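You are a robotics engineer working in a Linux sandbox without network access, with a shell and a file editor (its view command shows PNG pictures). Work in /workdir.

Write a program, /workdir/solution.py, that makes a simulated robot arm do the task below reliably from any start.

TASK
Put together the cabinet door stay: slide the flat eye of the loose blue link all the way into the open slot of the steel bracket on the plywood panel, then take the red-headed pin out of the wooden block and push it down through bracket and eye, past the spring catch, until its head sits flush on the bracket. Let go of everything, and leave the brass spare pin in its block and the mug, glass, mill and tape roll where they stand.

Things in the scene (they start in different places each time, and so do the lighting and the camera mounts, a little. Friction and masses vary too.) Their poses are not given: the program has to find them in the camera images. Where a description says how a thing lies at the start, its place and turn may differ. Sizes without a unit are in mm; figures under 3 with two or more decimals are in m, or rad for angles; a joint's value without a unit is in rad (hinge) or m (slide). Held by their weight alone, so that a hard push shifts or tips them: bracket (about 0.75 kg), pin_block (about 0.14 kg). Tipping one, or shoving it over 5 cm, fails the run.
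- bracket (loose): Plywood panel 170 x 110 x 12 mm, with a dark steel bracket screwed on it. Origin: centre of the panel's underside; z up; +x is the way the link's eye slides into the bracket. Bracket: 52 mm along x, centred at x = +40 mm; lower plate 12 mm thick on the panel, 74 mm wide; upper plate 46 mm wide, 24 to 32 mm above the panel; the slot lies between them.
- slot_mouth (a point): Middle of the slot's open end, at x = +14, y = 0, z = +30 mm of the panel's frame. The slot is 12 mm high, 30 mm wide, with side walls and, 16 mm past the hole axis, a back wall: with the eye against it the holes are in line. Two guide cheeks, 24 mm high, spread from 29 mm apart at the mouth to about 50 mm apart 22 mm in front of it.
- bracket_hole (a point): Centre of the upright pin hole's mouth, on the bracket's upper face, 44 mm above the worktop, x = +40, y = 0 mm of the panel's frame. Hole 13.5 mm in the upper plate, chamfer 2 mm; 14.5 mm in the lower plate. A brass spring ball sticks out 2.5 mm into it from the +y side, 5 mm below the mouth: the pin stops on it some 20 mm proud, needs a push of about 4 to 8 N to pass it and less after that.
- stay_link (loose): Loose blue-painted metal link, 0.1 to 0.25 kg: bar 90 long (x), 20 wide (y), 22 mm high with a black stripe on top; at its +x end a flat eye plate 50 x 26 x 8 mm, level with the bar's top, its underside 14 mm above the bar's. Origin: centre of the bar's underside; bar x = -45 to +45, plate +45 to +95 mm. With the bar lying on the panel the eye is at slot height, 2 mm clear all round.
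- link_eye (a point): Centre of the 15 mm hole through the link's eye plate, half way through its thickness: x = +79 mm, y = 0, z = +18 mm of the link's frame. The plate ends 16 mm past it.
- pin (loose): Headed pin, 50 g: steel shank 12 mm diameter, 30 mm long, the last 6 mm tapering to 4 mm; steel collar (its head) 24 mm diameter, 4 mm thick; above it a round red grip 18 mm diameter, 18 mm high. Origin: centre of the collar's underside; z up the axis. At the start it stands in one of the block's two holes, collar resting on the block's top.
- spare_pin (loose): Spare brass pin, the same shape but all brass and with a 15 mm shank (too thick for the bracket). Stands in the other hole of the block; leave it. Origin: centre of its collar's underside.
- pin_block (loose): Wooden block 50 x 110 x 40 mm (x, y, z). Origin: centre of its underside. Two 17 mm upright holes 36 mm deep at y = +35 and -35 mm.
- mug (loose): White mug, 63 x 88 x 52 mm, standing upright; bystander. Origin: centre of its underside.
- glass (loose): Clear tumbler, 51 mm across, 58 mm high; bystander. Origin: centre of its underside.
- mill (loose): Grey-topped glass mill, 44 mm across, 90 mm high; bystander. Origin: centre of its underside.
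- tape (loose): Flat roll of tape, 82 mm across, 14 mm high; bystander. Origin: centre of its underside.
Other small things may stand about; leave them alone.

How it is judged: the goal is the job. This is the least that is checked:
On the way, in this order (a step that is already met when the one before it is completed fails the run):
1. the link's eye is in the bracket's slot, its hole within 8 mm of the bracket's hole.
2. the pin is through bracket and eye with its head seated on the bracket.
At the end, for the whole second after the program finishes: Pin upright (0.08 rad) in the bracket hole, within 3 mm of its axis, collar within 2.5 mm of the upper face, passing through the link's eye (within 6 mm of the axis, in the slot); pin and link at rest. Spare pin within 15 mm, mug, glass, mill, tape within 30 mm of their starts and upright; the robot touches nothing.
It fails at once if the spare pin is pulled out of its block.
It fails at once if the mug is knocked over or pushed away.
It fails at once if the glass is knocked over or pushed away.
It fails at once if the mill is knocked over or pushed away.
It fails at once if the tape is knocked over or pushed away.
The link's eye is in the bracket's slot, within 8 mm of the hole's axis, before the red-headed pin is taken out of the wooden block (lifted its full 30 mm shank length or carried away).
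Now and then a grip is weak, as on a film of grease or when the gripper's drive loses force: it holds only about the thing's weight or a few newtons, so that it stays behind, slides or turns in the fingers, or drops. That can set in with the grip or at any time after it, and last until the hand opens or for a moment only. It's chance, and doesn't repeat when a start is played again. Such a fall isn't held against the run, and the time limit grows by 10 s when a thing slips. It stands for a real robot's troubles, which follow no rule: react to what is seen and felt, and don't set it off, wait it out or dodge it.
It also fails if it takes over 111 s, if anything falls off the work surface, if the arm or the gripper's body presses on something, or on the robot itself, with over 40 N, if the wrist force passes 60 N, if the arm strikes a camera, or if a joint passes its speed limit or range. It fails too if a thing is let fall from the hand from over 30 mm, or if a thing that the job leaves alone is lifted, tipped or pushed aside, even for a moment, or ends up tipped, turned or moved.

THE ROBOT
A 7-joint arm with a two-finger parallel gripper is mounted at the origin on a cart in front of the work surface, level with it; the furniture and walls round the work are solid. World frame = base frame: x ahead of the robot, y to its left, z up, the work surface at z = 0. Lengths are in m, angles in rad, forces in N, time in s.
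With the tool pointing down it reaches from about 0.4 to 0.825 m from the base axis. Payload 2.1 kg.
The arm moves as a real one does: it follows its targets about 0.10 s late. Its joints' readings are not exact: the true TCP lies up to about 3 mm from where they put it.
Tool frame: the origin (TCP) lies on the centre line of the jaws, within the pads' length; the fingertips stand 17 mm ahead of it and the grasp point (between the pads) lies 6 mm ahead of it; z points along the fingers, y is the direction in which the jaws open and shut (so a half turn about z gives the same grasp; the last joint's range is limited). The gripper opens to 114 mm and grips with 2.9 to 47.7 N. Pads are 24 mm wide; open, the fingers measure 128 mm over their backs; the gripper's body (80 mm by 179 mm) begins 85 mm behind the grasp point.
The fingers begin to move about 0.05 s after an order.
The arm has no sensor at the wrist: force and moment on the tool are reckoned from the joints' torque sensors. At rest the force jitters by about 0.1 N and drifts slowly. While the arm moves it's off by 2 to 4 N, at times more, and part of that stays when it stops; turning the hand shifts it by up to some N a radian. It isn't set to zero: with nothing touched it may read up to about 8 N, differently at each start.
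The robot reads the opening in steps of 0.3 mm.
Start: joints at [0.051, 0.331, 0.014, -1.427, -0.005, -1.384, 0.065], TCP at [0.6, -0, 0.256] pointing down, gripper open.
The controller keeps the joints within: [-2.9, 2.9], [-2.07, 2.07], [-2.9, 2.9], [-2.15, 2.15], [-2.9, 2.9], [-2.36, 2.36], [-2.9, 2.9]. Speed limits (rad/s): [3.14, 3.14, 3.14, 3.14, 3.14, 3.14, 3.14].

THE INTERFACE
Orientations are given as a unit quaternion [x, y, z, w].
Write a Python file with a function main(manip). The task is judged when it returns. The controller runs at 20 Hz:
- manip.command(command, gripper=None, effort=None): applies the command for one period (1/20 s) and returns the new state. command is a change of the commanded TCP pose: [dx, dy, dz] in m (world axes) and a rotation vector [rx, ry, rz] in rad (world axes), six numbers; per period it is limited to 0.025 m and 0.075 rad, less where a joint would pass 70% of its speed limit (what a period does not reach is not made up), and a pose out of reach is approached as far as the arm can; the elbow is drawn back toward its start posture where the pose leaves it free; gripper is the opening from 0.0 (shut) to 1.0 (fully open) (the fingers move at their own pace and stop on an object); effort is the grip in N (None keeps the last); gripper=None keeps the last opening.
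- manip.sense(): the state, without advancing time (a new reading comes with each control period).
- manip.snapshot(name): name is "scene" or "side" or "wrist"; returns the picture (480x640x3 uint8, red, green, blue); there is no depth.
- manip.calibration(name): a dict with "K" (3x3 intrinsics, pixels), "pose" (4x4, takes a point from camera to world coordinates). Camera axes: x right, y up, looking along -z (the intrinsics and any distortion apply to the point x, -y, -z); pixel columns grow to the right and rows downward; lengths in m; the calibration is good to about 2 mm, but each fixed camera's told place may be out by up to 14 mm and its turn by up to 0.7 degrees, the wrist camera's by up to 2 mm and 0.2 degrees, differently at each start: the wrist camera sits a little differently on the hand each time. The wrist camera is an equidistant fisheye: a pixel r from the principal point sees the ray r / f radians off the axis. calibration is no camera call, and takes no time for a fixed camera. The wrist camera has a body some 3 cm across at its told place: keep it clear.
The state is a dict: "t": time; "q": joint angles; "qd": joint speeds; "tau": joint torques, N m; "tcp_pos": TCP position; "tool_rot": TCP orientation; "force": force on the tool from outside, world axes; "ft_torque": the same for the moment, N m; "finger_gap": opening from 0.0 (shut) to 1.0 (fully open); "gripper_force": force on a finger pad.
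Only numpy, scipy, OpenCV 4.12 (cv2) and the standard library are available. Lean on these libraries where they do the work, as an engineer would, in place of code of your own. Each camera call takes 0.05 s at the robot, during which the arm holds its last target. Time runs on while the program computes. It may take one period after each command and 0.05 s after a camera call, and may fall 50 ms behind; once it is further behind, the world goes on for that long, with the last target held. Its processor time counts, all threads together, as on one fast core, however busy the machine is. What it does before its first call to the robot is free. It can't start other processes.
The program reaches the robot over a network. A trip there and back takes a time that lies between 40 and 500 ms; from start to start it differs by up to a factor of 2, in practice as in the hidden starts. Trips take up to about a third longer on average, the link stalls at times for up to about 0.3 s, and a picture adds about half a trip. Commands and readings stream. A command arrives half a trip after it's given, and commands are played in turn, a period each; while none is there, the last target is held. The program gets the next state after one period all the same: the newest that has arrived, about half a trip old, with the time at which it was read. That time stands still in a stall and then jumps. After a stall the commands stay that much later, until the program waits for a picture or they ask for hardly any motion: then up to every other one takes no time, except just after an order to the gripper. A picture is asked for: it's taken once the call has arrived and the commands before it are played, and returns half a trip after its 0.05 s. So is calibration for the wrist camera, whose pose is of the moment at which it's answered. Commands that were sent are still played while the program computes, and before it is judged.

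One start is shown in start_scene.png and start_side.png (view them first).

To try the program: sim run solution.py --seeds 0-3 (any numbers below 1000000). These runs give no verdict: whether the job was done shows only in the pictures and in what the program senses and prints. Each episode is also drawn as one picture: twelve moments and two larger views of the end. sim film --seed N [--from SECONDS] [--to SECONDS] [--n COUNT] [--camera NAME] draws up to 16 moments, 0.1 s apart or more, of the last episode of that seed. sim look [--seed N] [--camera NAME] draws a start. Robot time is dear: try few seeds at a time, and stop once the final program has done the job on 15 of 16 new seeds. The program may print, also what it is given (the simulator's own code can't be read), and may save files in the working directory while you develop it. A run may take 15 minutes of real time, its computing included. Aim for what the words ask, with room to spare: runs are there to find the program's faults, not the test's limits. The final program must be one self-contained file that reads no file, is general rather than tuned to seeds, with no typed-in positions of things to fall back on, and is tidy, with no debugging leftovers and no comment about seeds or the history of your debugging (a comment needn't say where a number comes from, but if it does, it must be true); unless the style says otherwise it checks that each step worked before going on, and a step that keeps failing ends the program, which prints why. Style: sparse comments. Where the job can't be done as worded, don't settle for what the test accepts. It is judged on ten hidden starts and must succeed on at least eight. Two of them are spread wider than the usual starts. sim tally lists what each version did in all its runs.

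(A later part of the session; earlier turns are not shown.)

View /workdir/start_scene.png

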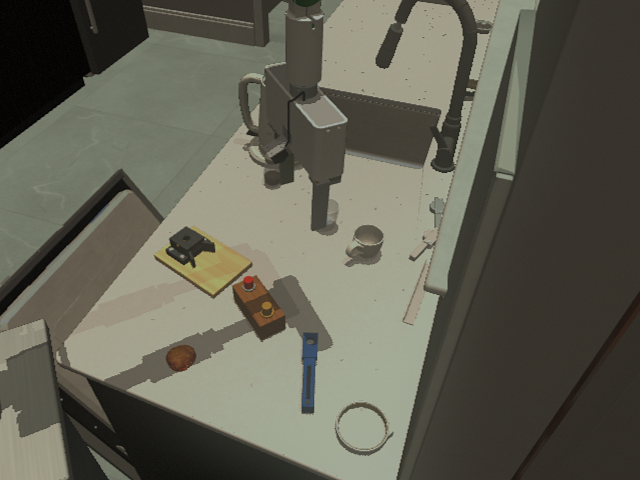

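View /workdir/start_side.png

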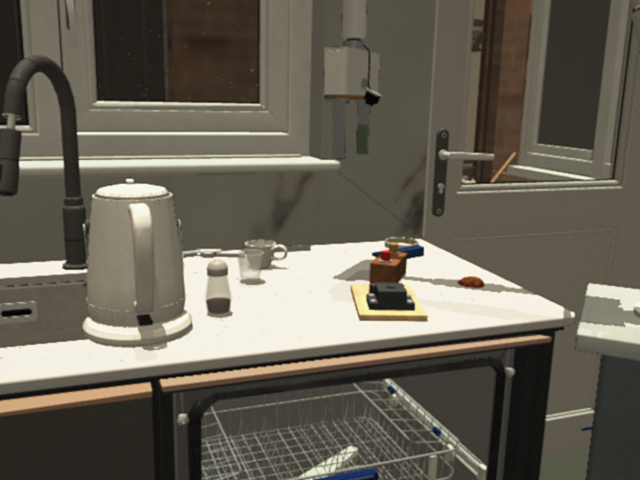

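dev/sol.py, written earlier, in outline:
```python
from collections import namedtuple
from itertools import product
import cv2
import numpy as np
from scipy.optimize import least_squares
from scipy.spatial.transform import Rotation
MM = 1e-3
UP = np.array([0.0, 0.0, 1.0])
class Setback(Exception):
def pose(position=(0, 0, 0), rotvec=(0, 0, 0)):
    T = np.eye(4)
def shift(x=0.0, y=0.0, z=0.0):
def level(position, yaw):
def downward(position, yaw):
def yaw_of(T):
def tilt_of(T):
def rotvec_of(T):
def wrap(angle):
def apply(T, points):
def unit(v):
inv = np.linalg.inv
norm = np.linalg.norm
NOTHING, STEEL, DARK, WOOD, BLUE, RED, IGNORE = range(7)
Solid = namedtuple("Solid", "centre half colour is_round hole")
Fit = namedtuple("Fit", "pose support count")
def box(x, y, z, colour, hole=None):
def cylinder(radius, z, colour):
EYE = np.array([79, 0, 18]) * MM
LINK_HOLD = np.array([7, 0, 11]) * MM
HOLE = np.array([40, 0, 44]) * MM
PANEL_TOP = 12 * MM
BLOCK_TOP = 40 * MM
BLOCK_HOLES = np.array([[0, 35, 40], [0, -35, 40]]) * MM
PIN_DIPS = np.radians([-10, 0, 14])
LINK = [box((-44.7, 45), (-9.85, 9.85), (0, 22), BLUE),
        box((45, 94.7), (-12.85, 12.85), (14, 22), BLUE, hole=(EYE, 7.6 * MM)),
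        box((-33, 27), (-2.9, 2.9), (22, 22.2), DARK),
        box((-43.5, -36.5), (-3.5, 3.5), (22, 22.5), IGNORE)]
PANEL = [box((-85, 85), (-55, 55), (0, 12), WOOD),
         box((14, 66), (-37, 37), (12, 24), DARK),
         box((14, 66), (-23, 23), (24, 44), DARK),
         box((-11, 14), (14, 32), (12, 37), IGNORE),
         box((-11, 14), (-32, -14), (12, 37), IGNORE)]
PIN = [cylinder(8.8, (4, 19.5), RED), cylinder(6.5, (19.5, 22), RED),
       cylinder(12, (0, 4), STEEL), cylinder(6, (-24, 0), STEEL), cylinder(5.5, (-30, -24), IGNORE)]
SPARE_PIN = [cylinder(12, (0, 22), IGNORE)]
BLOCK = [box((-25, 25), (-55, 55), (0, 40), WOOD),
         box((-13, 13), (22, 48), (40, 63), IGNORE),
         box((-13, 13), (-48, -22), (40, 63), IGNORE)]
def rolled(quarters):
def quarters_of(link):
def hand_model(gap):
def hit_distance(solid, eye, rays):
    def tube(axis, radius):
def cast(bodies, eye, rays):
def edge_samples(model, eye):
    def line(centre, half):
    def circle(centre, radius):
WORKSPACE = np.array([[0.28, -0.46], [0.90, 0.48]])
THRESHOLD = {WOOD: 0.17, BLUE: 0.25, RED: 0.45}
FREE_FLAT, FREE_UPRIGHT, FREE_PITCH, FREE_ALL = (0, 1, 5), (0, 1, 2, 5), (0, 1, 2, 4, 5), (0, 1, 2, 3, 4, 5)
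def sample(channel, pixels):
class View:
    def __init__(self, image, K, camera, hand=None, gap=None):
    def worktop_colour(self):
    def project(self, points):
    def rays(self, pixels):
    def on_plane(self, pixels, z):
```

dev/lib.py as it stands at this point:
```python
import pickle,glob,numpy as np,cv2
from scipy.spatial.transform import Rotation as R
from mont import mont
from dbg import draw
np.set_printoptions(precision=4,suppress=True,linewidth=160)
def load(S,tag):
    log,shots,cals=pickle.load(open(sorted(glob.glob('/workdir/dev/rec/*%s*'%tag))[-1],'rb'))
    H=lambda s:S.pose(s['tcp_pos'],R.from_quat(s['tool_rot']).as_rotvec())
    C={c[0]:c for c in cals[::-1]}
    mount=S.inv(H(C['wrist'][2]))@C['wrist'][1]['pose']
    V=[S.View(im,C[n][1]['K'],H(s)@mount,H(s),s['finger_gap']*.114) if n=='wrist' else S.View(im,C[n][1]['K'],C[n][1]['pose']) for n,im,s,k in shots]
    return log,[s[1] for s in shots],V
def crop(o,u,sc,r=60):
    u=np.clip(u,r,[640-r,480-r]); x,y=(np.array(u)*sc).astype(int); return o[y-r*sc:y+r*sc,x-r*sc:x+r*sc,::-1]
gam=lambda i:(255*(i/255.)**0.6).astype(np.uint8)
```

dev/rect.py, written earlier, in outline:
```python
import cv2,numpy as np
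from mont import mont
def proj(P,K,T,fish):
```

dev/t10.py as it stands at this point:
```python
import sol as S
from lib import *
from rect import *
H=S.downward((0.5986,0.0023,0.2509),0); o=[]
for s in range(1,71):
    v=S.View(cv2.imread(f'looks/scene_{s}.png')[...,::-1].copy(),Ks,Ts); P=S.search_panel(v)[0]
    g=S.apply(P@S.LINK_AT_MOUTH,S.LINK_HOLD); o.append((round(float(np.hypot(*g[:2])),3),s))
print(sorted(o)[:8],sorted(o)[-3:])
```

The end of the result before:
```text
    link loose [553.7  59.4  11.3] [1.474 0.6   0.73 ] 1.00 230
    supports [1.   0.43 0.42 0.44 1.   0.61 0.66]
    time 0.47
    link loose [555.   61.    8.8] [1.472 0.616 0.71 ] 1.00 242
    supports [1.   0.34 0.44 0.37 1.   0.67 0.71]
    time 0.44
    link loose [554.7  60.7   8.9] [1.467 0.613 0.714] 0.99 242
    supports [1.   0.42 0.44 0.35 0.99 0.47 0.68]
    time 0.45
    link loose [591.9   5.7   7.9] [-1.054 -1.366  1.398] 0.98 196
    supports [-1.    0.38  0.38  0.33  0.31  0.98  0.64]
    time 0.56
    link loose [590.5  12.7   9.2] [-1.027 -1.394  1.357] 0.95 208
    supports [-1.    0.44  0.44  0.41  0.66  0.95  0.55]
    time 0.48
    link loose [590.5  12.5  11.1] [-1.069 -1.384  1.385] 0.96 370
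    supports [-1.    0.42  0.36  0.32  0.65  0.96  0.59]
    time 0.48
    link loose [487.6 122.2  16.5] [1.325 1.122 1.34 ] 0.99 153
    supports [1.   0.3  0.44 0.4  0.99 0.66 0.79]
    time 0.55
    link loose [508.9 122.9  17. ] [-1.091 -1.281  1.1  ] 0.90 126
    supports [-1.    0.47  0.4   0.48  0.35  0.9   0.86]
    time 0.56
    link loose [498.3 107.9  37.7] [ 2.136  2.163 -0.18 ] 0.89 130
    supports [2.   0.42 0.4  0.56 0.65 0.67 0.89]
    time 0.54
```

```bash
cd /workdir; time sim run dev/run.py --seeds 17,26,65 | grep -v -e 'pin slide' -e 'pin held' -e gripped -e 'link flat' -e ' block \[' -e 'in block'
```

```text
seed 17: ran (49.54 s, 0.86 s of it while the program computed)
  peaks (forces smoothed over 0.04 s; joint_speed as a share of its limit): {'wrist_N': 18.67, 'joint_speed': 0.26}
  printed:
         3.3 #2 link [498.7 -29.6  -0.3] [0.    0.    0.354] 1.00 355
         3.3 #2 eye miss [-274.16    0.34  -26.28]
         6.1 #3 held firm [ 0.1  0.3 -0. ] [-0.    -0.    -0.001] 1.00 257
       FORCED DROP
    7.5 s, putting the link in the slot: it slipped out of the fingers
        10.8 #5 link [573.5 108.1  11.5] [0.    0.    1.575] 0.94 346
        10.8 #5 eye miss [-86.29  23.46 -14.49]
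        13.8 #6 held firm [0.2 0.6 0. ] [-0.    -0.     0.002] 0.84 257
        15.2 #7 held firm [0.2 0.6 0. ] [-0.    -0.     0.002] 0.85 257
        15.2 #7 panel [602.3 230.6   1.1] [0.    0.    1.446] 1.00 234
        17.1 #7 touch [1.   3.72 2.47]
        19.1 #8 panel [602.2 230.7   0.7] [0.    0.    1.446] 1.00 152
        19.1 #8 entered [-84.1  -1.6  12.9] [-0.001  0.015  0.   ] 0.80 244
    19.4 s, putting the link in the slot: the eye did not enter the slot
        22.3 #9 panel [602.5 230.5   1. ] [0.    0.    1.445] 0.95 289
        22.3 #9 link in slot [594.8 149.9  13. ] [0.    0.    1.463] 1.00 331
        22.3 #9 eye miss [-41.96  -1.07 -14.  ]
        26.8 #10 panel [602.3 230.9   1. ] [0.    0.    1.446] 1.00 203
        26.8 #10 entered [-70.4   0.5  11.9] [ 0.001 -0.001  0.   ] 0.99 200
        28.9 #10 slid [39.99 -0.41 29.72 -2.41 -5.88  1.38]
        31.8 #11 panel [603.  232.2   1. ] [0.    0.    1.445] 1.00 239
        31.8 #11 link in slot [598.5 194.   13. ] [0.    0.    1.445] 1.00 234
        31.8 #11 eye miss [  0.5   -0.39 -14.  ]
        40.6 #15 panel [603.  231.7   0.9] [0.    0.    1.444] 1.00 204
        44.8 #15 press [-0.44 13.96  1.34 -3.48 13.96]
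        47.7 #16 panel [602.9 231.9   0.8] [0.    0.    1.442] 0.99 199
        47.8 #16 pin in bracket [39.9 -0.7 45.2] [0. 0. 0.] 1.00 66
    The link is in the slot and the pin is seated.
    END t=48.1 rec 100927_7162
seed 26: ran (80.83 s, 2.46 s of it while the program computed)
  peaks (forces smoothed over 0.04 s; joint_speed as a share of its limit): {'wrist_N': 16.32, 'joint_speed': 0.36}
  printed:
         3.1 #2 link [ 563.1 -183.5   -0.8] [ 0.     0.    -0.035] 1.00 356
         3.1 #2 eye miss [-416.93   75.92  -26.8 ]
         6.2 #3 held firm [0.3 0.4 0. ] [-0.    -0.    -0.002] 1.00 256
       FORCED DROP
    7.9 s, putting the link in the slot: it slipped out of the fingers
        14.6 #5 link [574.8  82.7   4.1] [ 0.     0.    -1.519] 0.36 336
        15.1 #5 link loose [590.1  32.7  10.9] [-1.201 -1.262  1.266] 0.98 192
        15.1 #5 supports [-1.    0.35  0.39  0.32  0.45  0.98  0.58]
        19.9 #6 link [575.   77.7  -1.1] [ 0.     0.    -1.473] 0.32 330
        20.3 #6 link loose [589.1  27.9   9.6] [-1.146 -1.24   1.27 ] 0.97 238
        20.3 #6 supports [-1.    0.41  0.4   0.32  0.2   0.97  0.65]
        23.6 #7 held firm [-0.7  0.   1.3] [-0.     0.004  0.   ] 0.89 103
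        27.1 #8 held firm [0.7 0.  1.2] [-0.     0.004 -0.   ] 0.88 105
        27.2 #8 panel [635.1 197.1   0.5] [0.    0.    1.788] 0.96 251
        30.5 #8 touch [ 1.   -1.58  3.45]
        33.3 #9 link [686.4 168.9  10.5] [-0.    -0.    -2.901] 0.31 330
        33.8 #9 link loose [639.2 147.6  21.3] [-1.548 -0.173  0.177] 0.99 195
        33.8 #9 supports [-1.    0.39  0.42  0.31  0.23  0.99  0.65]
        38.6 #9 roll touch [ 1.43 -3.58 -0.8 ]
        45.5 #10 link [639.3 148.   11.3] [0.    0.    0.216] 1.00 424
        45.5 #10 eye miss [-88.93 -72.51 -15.25]
        49.0 #11 held firm [ 0.4  0.1 -0. ] [ 0.    -0.    -0.004] 1.00 261
        52.2 #12 held firm [0.5 0.2 0. ] [ 0.     0.    -0.004] 0.98 261
        52.2 #12 panel [637.6 197.8   0.1] [0.    0.    1.791] 1.00 261
        55.7 #12 touch [ 1.   -1.05  3.59]
        57.7 #13 panel [637.8 195.2   0.1] [0.    0.    1.789] 1.00 202
        57.7 #13 entered [-68.2  -0.7  12.2] [-0.001 -0.001  0.001] 1.00 191
        59.5 #13 slid [40.08  0.37 30.03  1.83 -6.7   1.17]
        62.6 #14 panel [637.8 195.8   0.5] [0.    0.    1.788] 1.00 239
        62.6 #14 link in slot [645.6 158.1  12.5] [0.    0.    1.788] 1.00 234
        62.6 #14 eye miss [  0.58   0.54 -14.  ]
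        71.2 #18 panel [638.  195.4   0.3] [0.    0.    1.789] 1.00 204
        75.7 #18 press [-0.59 14.95 -0.74 -0.04 14.95]
        78.9 #19 panel [637.6 195.5   0.5] [0.    0.    1.792] 1.00 198
        79.0 #19 pin in bracket [39.6 -0.8 46.5] [0. 0. 0.] 0.88 67
    The link is in the slot and the pin is seated.
    END t=79.3 rec 101028_1876
seed 65: ran (53.01 s, 0.91 s of it while the program computed)
  peaks (forces smoothed over 0.04 s; joint_speed as a share of its limit): {'wrist_N': 16.26, 'joint_speed': 0.39}
  printed:
         4.1 #2 link [636.9 -25.7   0.1] [0.    0.    1.648] 0.99 355
         4.1 #2 eye miss [-195.24 -191.04  -25.89]
         7.3 #3 held firm [0.  2.3 0. ] [-0.    -0.    -0.002] 1.00 254
       FORCED DROP
    8.3 s, putting the link in the slot: it slipped out of the fingers
        12.6 #5 link [562.8  38.8  -0.1] [0.   0.   1.56] 1.00 355
        12.6 #5 eye miss [-151.63 -108.57  -26.08]
        15.8 #6 held firm [0.  0.9 0. ] [-0.     0.    -0.003] 1.00 252
        17.8 #7 held firm [-0.   0.9  0. ] [ 0.    -0.    -0.003] 0.97 252
        17.9 #7 panel [493.4 243.6   0.4] [0.    0.    1.307] 1.00 262
        20.3 #7 touch [ 1.   -0.64  2.43]
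        23.2 #8 panel [493.2 243.6   0.4] [0.    0.    1.307] 1.00 165
        23.2 #8 entered [-76.4  -0.9  12.3] [-0.     0.008  0.   ] 1.00 212
        25.1 #8 slid [36.27 -1.02 29.62  0.59 -2.9   4.71]
        28.4 #9 panel [493.7 243.2   0.2] [0.    0.    1.306] 0.99 239
        28.4 #9 link in slot [483.9 202.2  12.2] [0.    0.    1.317] 0.99 234
        28.5 #9 eye miss [ -3.13  -0.42 -14.  ]
        31.9 #9 slid [40.36  0.79 29.7   2.22 -3.97  5.33]
        34.8 #10 panel [493.5 243.3   0.3] [0.    0.    1.307] 0.99 239
        34.8 #10 link in slot [482.5 206.3  12.3] [0.    0.    1.307] 0.98 231
        34.9 #10 eye miss [  0.41   1.03 -14.  ]
        44.1 #14 panel [493.4 242.9   0.2] [0.    0.    1.304] 0.96 204
        48.1 #14 press [ 0.29 16.45 -4.88  0.25 16.45]
        51.1 #15 panel [493.4 243.1   0.5] [0.    0.    1.302] 0.89 197
        51.2 #15 pin in bracket [39.9 -0.7 45.6] [ 0.  0. -0.] 1.00 67
    The link is in the slot and the pin is seated.
    END t=51.5 rec 100939_2739
seed 17 drawn, picture: /workdir/pics/film_20_17.png
seed 26 drawn, picture: /workdir/pics/film_20_26.png
seed 65 drawn, picture: /workdir/pics/film_20_65.png
3 run

real	2m44.555s
user	0m0.034s
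sys	0m0.008s
```

```bash
cd /workdir; for s in $(seq 71 220); do f=$(sim look --seed $s --camera scene | sed 's/picture: //'); mv $f dev/looks/scene_$s.png; done; cd dev
cat > t13.py <<'E'
import sol as S
from lib import *
from rect import *
res=[]; ims={}
def rectdist(T,half,pts):
    l=np.abs(S.apply(S.inv(T),pts))[:,:2]-half; return np.linalg.norm(np.maximum(l,0),axis=1).min()
for s in range(1,221):
    im=cv2.imread(f'looks/scene_{s}.png')[...,::-1].copy(); v=S.View(im,Ks,Ts)
    P,sc=S.search_panel(v); P=S.fit(v,S.PANEL,P,S.FREE_FLAT).pose
    pins=S.blobs(v,S.RED,.055,6e-5); bl=S.blobs(v,S.BLUE,.018,3e-4)
    if not pins or not bl or sc<.45: print('seed',s,len(pins),len(bl),round(sc,2)); continue
    B=S.fit(v,S.BLOCK,S.search(v,S.WOOD,S.BLOCK_PATTERN,.03,.003,S.around(pins[0],.12),[(S.PANEL,P)])[0],S.FREE_FLAT)
    L=S.fit(v,S.LINK,S.search_link(v,bl[0])[0],S.FREE_FLAT).pose
    tail=S.apply(P@S.LINK_AT_MOUTH,[(x,y,0) for x in(-.045,-.03,-.01) for y in(-.01,0,.01)])
    fing=S.apply(L,[(x,y,0) for x in(-.005,.007,.019) for y in(-.026,.026)])
    res.append((s,B.support,rectdist(B.pose,[.025,.055],tail),rectdist(B.pose,[.025,.055],fing),rectdist(P,[.085,.055],fing)))
    o=im.copy(); cv2.polylines(o,[v.project(S.apply(P@S.LINK_AT_MOUTH,[(-.045,-.01,-.012),(-.045,.01,-.012),(0,.01,-.012),(0,-.01,-.012)])).round().astype(np.int32)],True,(255,0,255))
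    u=v.project(tail[1]).astype(int); ims[s]=(o[u[1]-60:u[1]+50,u[0]-60:u[0]+60,::-1],tail[1])
r=np.array(res)
for k,n in((2,'tail-block'),(3,'finger-block'),(4,'finger-panel')): print(n,[(int(a[0]),round(a[1],2),round(a[k]*1e3)) for a in r[np.argsort(r[:,k])[:10]].tolist()])
sel=[int(a) for a in r[np.argsort(r[:,2])[:8],0]]+sorted(ims,key=lambda s:np.linalg.norm(ims[s][1][:2]-[.75,.06]))[:16]
print(sel); cv2.imwrite('a.png',mont([ims[s][0] for s in sel],8,2))
E
OMP_NUM_THREADS=1 python3 t13.py
```

View /workdir/dev/a.png

```text
seed 55 0 1 0.68
tail-block [(48, 1.0, 0), (53, 0.91, 0), (36, 1.0, 0), (198, 0.97, 4), (52, 0.94, 6), (156, 0.97, 12), (105, 0.67, 12), (160, 1.0, 12), (92, 0.71, 12), (161, 0.57, 13)]
finger-block [(46, 0.56, 0), (148, 1.0, 14), (17, 0.97, 15), (43, 0.99, 18), (213, 0.98, 18), (147, 1.0, 19), (26, 1.0, 20), (51, 0.56, 20), (76, 0.98, 21), (196, 1.0, 22)]
finger-panel [(117, 0.87, 29), (32, 1.0, 30), (184, 0.99, 30), (151, 1.0, 31), (121, 0.69, 31), (98, 0.7, 31), (6, 0.95, 32), (42, 1.0, 35), (3, 0.99, 35), (13, 0.95, 42)]
[48, 53, 36, 198, 52, 156, 105, 160, 42, 73, 1, 219, 138, 163, 30, 14, 186, 158, 45, 189, 217, 56, 80, 26]
```

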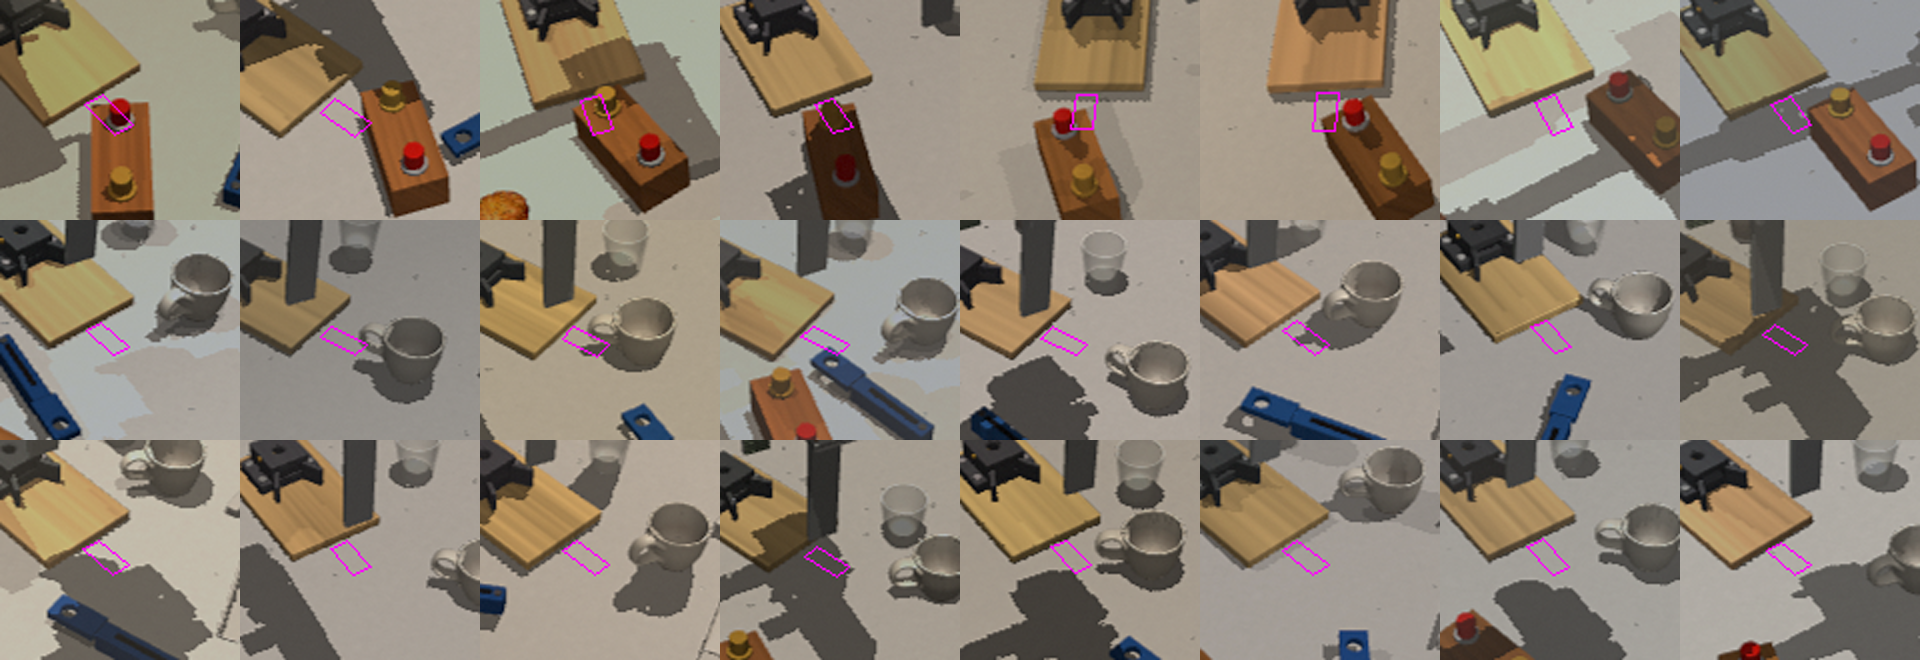

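```bash
cd /workdir/dev; cat > t14.py <<'E'
import sol as S
from lib import *
from rect import *
res=[]
g=np.array([(x,y,0) for x in np.linspace(-.025,.025,26) for y in np.linspace(-.055,.055,56)])
for s in range(1,221):
    im=cv2.imread(f'looks/scene_{s}.png')[...,::-1].copy(); v=S.View(im,Ks,Ts)
    P,sc=S.search_panel(v); P=S.fit(v,S.PANEL,P,S.FREE_FLAT).pose
    pins=S.blobs(v,S.RED,.055,6e-5)
    if not pins: continue
    B=S.fit(v,S.BLOCK,S.search(v,S.WOOD,S.BLOCK_PATTERN,.03,.003,S.around(pins[0],.12),[(S.PANEL,P)])[0],S.FREE_FLAT)
    if B.support<.85: continue
    l=S.apply(S.inv(P)@B.pose,g); d=np.linalg.norm(np.maximum(np.abs(l[:,:2])-[.085,.055],0),axis=1).min()
    m=np.abs(l[:,1])<.012
    res.append((s,d*1e3,(-.085-l[m,0].max())*1e3 if m.any() else 999,np.linalg.norm((B.pose-P)[:2,3])*1e3))
r=np.array(res); print(len(r))
for k,n in((1,'gap'),(2,'lane'),(3,'centres')): print(n,[(int(a[0]),round(a[k])) for a in r[np.argsort(r[:,k])[:14]].tolist()])
log,I,V=load(S,'092853_4678'); cv2.imwrite('a.png',mont([gam(I[i])[...,::-1] for i in (4,5,6)],3))
E
OMP_NUM_THREADS=1 python3 t14.py
```

View /workdir/dev/a.png

```text
186
gap [(36, 31), (212, 33), (48, 35), (53, 36), (87, 40), (156, 40), (144, 41), (198, 44), (182, 44), (12, 44), (43, 46), (40, 49), (151, 49), (130, 52)]
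lane [(36, 35), (53, 36), (48, 45), (198, 51), (52, 53), (160, 59), (156, 60), (136, 61), (12, 63), (107, 79), (20, 90), (78, 94), (152, 98), (3, 103)]
centres [(212, 120), (43, 146), (144, 167), (142, 170), (36, 177), (53, 181), (48, 183), (198, 190), (156, 192), (153, 193), (72, 194), (12, 196), (40, 196), (182, 198)]
```

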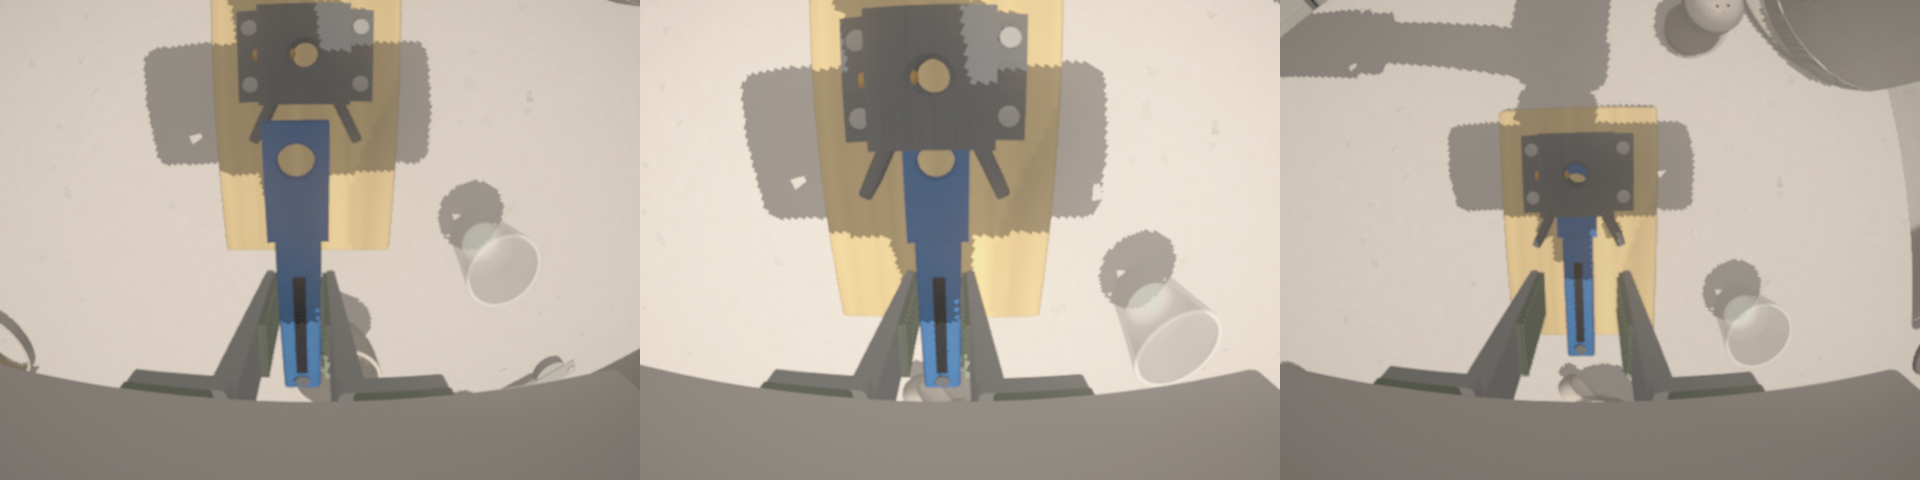

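```bash
cd /workdir/dev; cat > t15.py <<'E'
import sol as S,time
from lib import *
from rect import *
H=S.downward((0.5986,0.0023,0.2509),0); out=[]
for s in range(1,71):
    iw=cv2.imread(f'looks/wrist_{s}.png')[...,::-1].copy(); v=S.View(iw,Kw,Tw,H,0.114)
    cell=.0015; grid=v.plane_grid(S.WORKSPACE,.05,cell)
    grey=np.clip(160*S.sample(v.rgb,v.project(grid)).mean(2),0,255).astype(np.uint8)
    c=cv2.HoughCircles(grey,cv2.HOUGH_GRADIENT_ALT,1,20,param1=60,param2=0.6,minRadius=18,maxRadius=23)
    o=cv2.cvtColor(grey,cv2.COLOR_GRAY2BGR); P=S.fit(v,S.PANEL,S.search_panel(v)[0],S.FREE_FLAT).pose; r=[]
    for x,y,q in ([] if c is None else c[0]):
        cv2.circle(o,(int(x),int(y)),int(q),(0,0,255),1); p=grid[int(y),int(x)]
        l=S.apply(S.inv(P),p); d=np.hypot(max(abs(l[1])-.01,0),max(-.132-l[0],l[0]+.085,0))
        r.append((round(p[0],3),round(p[1],3),round(float(q)*1.5,1),round(d*1e3)))
    if len(r)!=1 or r[0][3]<66: print(s,[tuple(map(float,a)) for a in r])
    if s<=40: out.append(o[260:430,230:400])
cv2.imwrite('a.png',mont(out,10,1.1))
E
OMP_NUM_THREADS=1 python3 t15.py
```

View /workdir/dev/a.png

```text
1 [(0.754, 0.065, 29.5, 39.0)]
2 [(0.753, -0.01, 29.2, 352.0), (0.61, -0.215, 31.5, 358.0)]
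4 [(0.613, -0.2, 31.8, 220.0), (0.772, 0.055, 29.8, 195.0), (0.616, 0.17, 30.1, 120.0)]
5 [(0.556, -0.217, 31.9, 350.0), (0.786, 0.052, 29.2, 257.0)]
6 [(0.592, -0.239, 31.0, 265.0), (0.786, 0.02, 29.7, 262.0)]
7 [(0.58, -0.241, 30.9, 400.0), (0.756, 0.007, 29.3, 245.0)]
8 [(0.75, 0.052, 29.5, 181.0), (0.555, -0.22, 30.9, 284.0), (0.537, 0.422, 30.0, 308.0), (0.627, 0.017, 29.6, 78.0)]
9 [(0.568, -0.22, 30.9, 257.0), (0.789, -0.011, 30.3, 41.0)]
10 [(0.778, 0.037, 28.8, 165.0), (0.598, -0.107, 31.7, 41.0)]
11 [(0.744, 0.013, 29.0, 284.0), (0.576, -0.229, 31.2, 382.0)]
12 [(0.516, -0.148, 31.0, 241.0), (0.795, 0.067, 29.6, 208.0)]
13 [(0.565, -0.209, 32.2, 183.0), (0.775, -0.017, 29.2, 188.0), (0.538, 0.425, 31.3, 403.0)]
14 [(0.793, 0.158, 31.1, 79.0), (0.697, 0.008, 31.5, 99.0)]
15 [(0.784, 0.056, 28.9, 332.0), (0.57, -0.23, 30.8, 356.0), (0.688, 0.347, 30.5, 302.0)]
16 [(0.772, 0.067, 29.1, 136.0), (0.555, -0.211, 31.9, 261.0), (0.505, -0.079, 30.2, 162.0)]
17 [(0.588, -0.239, 31.9, 337.0), (0.789, 0.052, 29.7, 198.0)]
18 [(0.766, 0.013, 28.9, 213.0), (0.478, -0.112, 31.1, 243.0)]
19 [(0.666, -0.127, 30.9, 242.0), (0.777, 0.02, 28.5, 239.0), (0.556, -0.187, 30.1, 267.0)]
20 [(0.772, -0.005, 30.5, 305.0), (0.774, 0.035, 30.1, 308.0)]
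22 [(0.58, -0.238, 32.0, 307.0), (0.769, 0.019, 30.0, 134.0)]
23 [(0.571, -0.223, 30.5, 316.0), (0.748, 0.026, 29.2, 276.0), (0.535, 0.421, 30.1, 299.0), (0.616, 0.185, 30.8, 142.0), (0.721, -0.034, 30.5, 273.0)]
24 [(0.58, -0.241, 31.1, 363.0), (0.751, 0.052, 29.0, 240.0)]
25 [(0.777, 0.05, 29.5, 242.0), (0.595, -0.217, 32.4, 221.0), (0.715, 0.037, 30.1, 180.0), (0.781, 0.086, 29.0, 250.0)]
26 [(0.571, -0.248, 31.4, 326.0), (0.756, 0.001, 28.6, 109.0), (0.535, 0.428, 30.2, 333.0)]
27 [(0.586, -0.214, 32.1, 341.0), (0.787, 0.029, 29.2, 196.0), (0.54, 0.425, 30.7, 258.0), (0.756, 0.136, 30.5, 136.0)]
28 [(0.466, -0.116, 31.2, 245.0), (0.787, 0.025, 29.6, 196.0)]
29 [(0.582, -0.239, 31.5, 295.0), (0.762, 0.083, 29.5, 272.0)]
31 [(0.822, 0.079, 30.5, 262.0), (0.568, -0.241, 31.9, 298.0), (0.541, 0.422, 30.5, 317.0), (0.777, 0.172, 31.0, 226.0)]
32 [(0.738, 0.001, 28.7, 88.0), (0.531, -0.187, 31.1, 221.0)]
33 [(0.783, -0.007, 29.4, 212.0), (0.574, -0.218, 31.1, 315.0)]
34 [(0.579, -0.233, 31.0, 351.0), (0.76, 0.01, 29.3, 259.0)]
35 [(0.742, 0.05, 29.6, 200.0), (0.558, -0.203, 31.5, 305.0), (0.535, 0.421, 30.1, 269.0)]
36 [(0.672, -0.145, 31.3, 250.0), (0.79, 0.025, 30.1, 308.0)]
37 [(0.759, -0.001, 29.3, 170.0), (0.565, -0.206, 31.1, 332.0)]
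38 [(0.571, -0.25, 31.6, 239.0), (0.807, 0.062, 30.1, 216.0)]
39 [(0.778, 0.029, 29.6, 269.0), (0.588, -0.241, 31.4, 340.0), (0.694, -0.091, 29.9, 254.0)]
40 [(0.781, 0.038, 29.3, 189.0), (0.6, -0.209, 31.6, 219.0)]
41 [(0.733, 0.052, 29.4, 193.0), (0.562, -0.211, 31.3, 365.0)]
42 [(0.585, -0.238, 30.9, 283.0), (0.795, 0.053, 29.7, 93.0), (0.657, 0.29, 29.0, 216.0)]
43 [(0.661, -0.01, 30.8, 30.0), (0.796, 0.046, 29.7, 168.0)]
45 [(0.55, -0.215, 31.5, 261.0), (0.78, -0.016, 29.4, 73.0)]
46 [(0.591, -0.215, 30.9, 212.0), (0.786, 0.053, 29.3, 256.0), (0.69, 0.001, 31.1, 154.0)]
47 [(0.7, -0.083, 28.8, 61.0), (0.58, -0.233, 31.3, 200.0)]
48 [(0.57, -0.239, 31.1, 181.0), (0.747, 0.011, 29.2, 183.0)]
49 []
50 [(0.568, -0.239, 31.7, 291.0), (0.75, 0.046, 29.9, 87.0)]
51 [(0.459, -0.131, 31.5, 287.0), (0.751, 0.029, 28.9, 240.0), (0.7, -0.101, 30.4, 293.0)]
52 [(0.58, -0.226, 31.3, 286.0), (0.735, 0.04, 30.6, 185.0)]
53 [(0.775, 0.056, 29.4, 276.0), (0.538, 0.427, 30.4, 418.0)]
54 [(0.75, 0.034, 29.0, 113.0), (0.61, -0.215, 31.6, 179.0)]
55 [(0.562, -0.217, 31.1, 331.0), (0.763, 0.011, 29.7, 290.0)]
56 [(0.573, -0.236, 30.6, 268.0), (0.814, 0.056, 30.2, 111.0), (0.673, 0.4, 30.1, 347.0)]
57 [(0.666, -0.134, 31.7, 100.0), (0.75, 0.031, 29.1, 120.0), (0.444, 0.208, 30.0, 263.0)]
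58 [(0.739, 0.035, 29.5, 155.0), (0.585, -0.25, 32.8, 381.0)]
59 [(0.667, -0.134, 32.1, 271.0), (0.762, 0.001, 28.9, 262.0)]
60 [(0.766, -0.026, 29.3, 216.0), (0.57, -0.247, 31.1, 298.0)]
61 [(0.577, -0.224, 31.6, 328.0), (0.792, 0.032, 29.8, 138.0), (0.537, 0.424, 30.4, 301.0)]
62 [(0.783, 0.053, 29.2, 247.0), (0.609, -0.206, 31.7, 356.0), (0.709, 0.307, 31.8, 186.0), (0.582, 0.305, 30.9, 115.0), (0.699, -0.1, 30.0, 285.0), (0.537, 0.427, 30.4, 231.0)]
64 [(0.784, 0.059, 29.9, 239.0), (0.547, -0.209, 31.5, 197.0)]
66 [(0.651, -0.131, 31.0, 71.0), (0.783, -0.004, 28.8, 137.0), (0.703, 0.299, 31.7, 317.0)]
67 [(0.58, -0.247, 31.0, 292.0), (0.733, 0.074, 30.2, 266.0), (0.811, 0.314, 30.2, 425.0)]
68 [(0.757, 0.014, 29.2, 145.0), (0.594, -0.224, 31.7, 271.0), (0.754, 0.056, 31.2, 138.0), (0.537, 0.424, 30.6, 335.0)]
69 [(0.739, -0.016, 29.4, 181.0), (0.579, -0.239, 32.0, 367.0), (0.685, -0.025, 30.6, 164.0), (0.522, -0.074, 29.6, 220.0)]
70 [(0.76, 0.041, 29.4, 189.0), (0.648, -0.116, 31.1, 284.0)]
```

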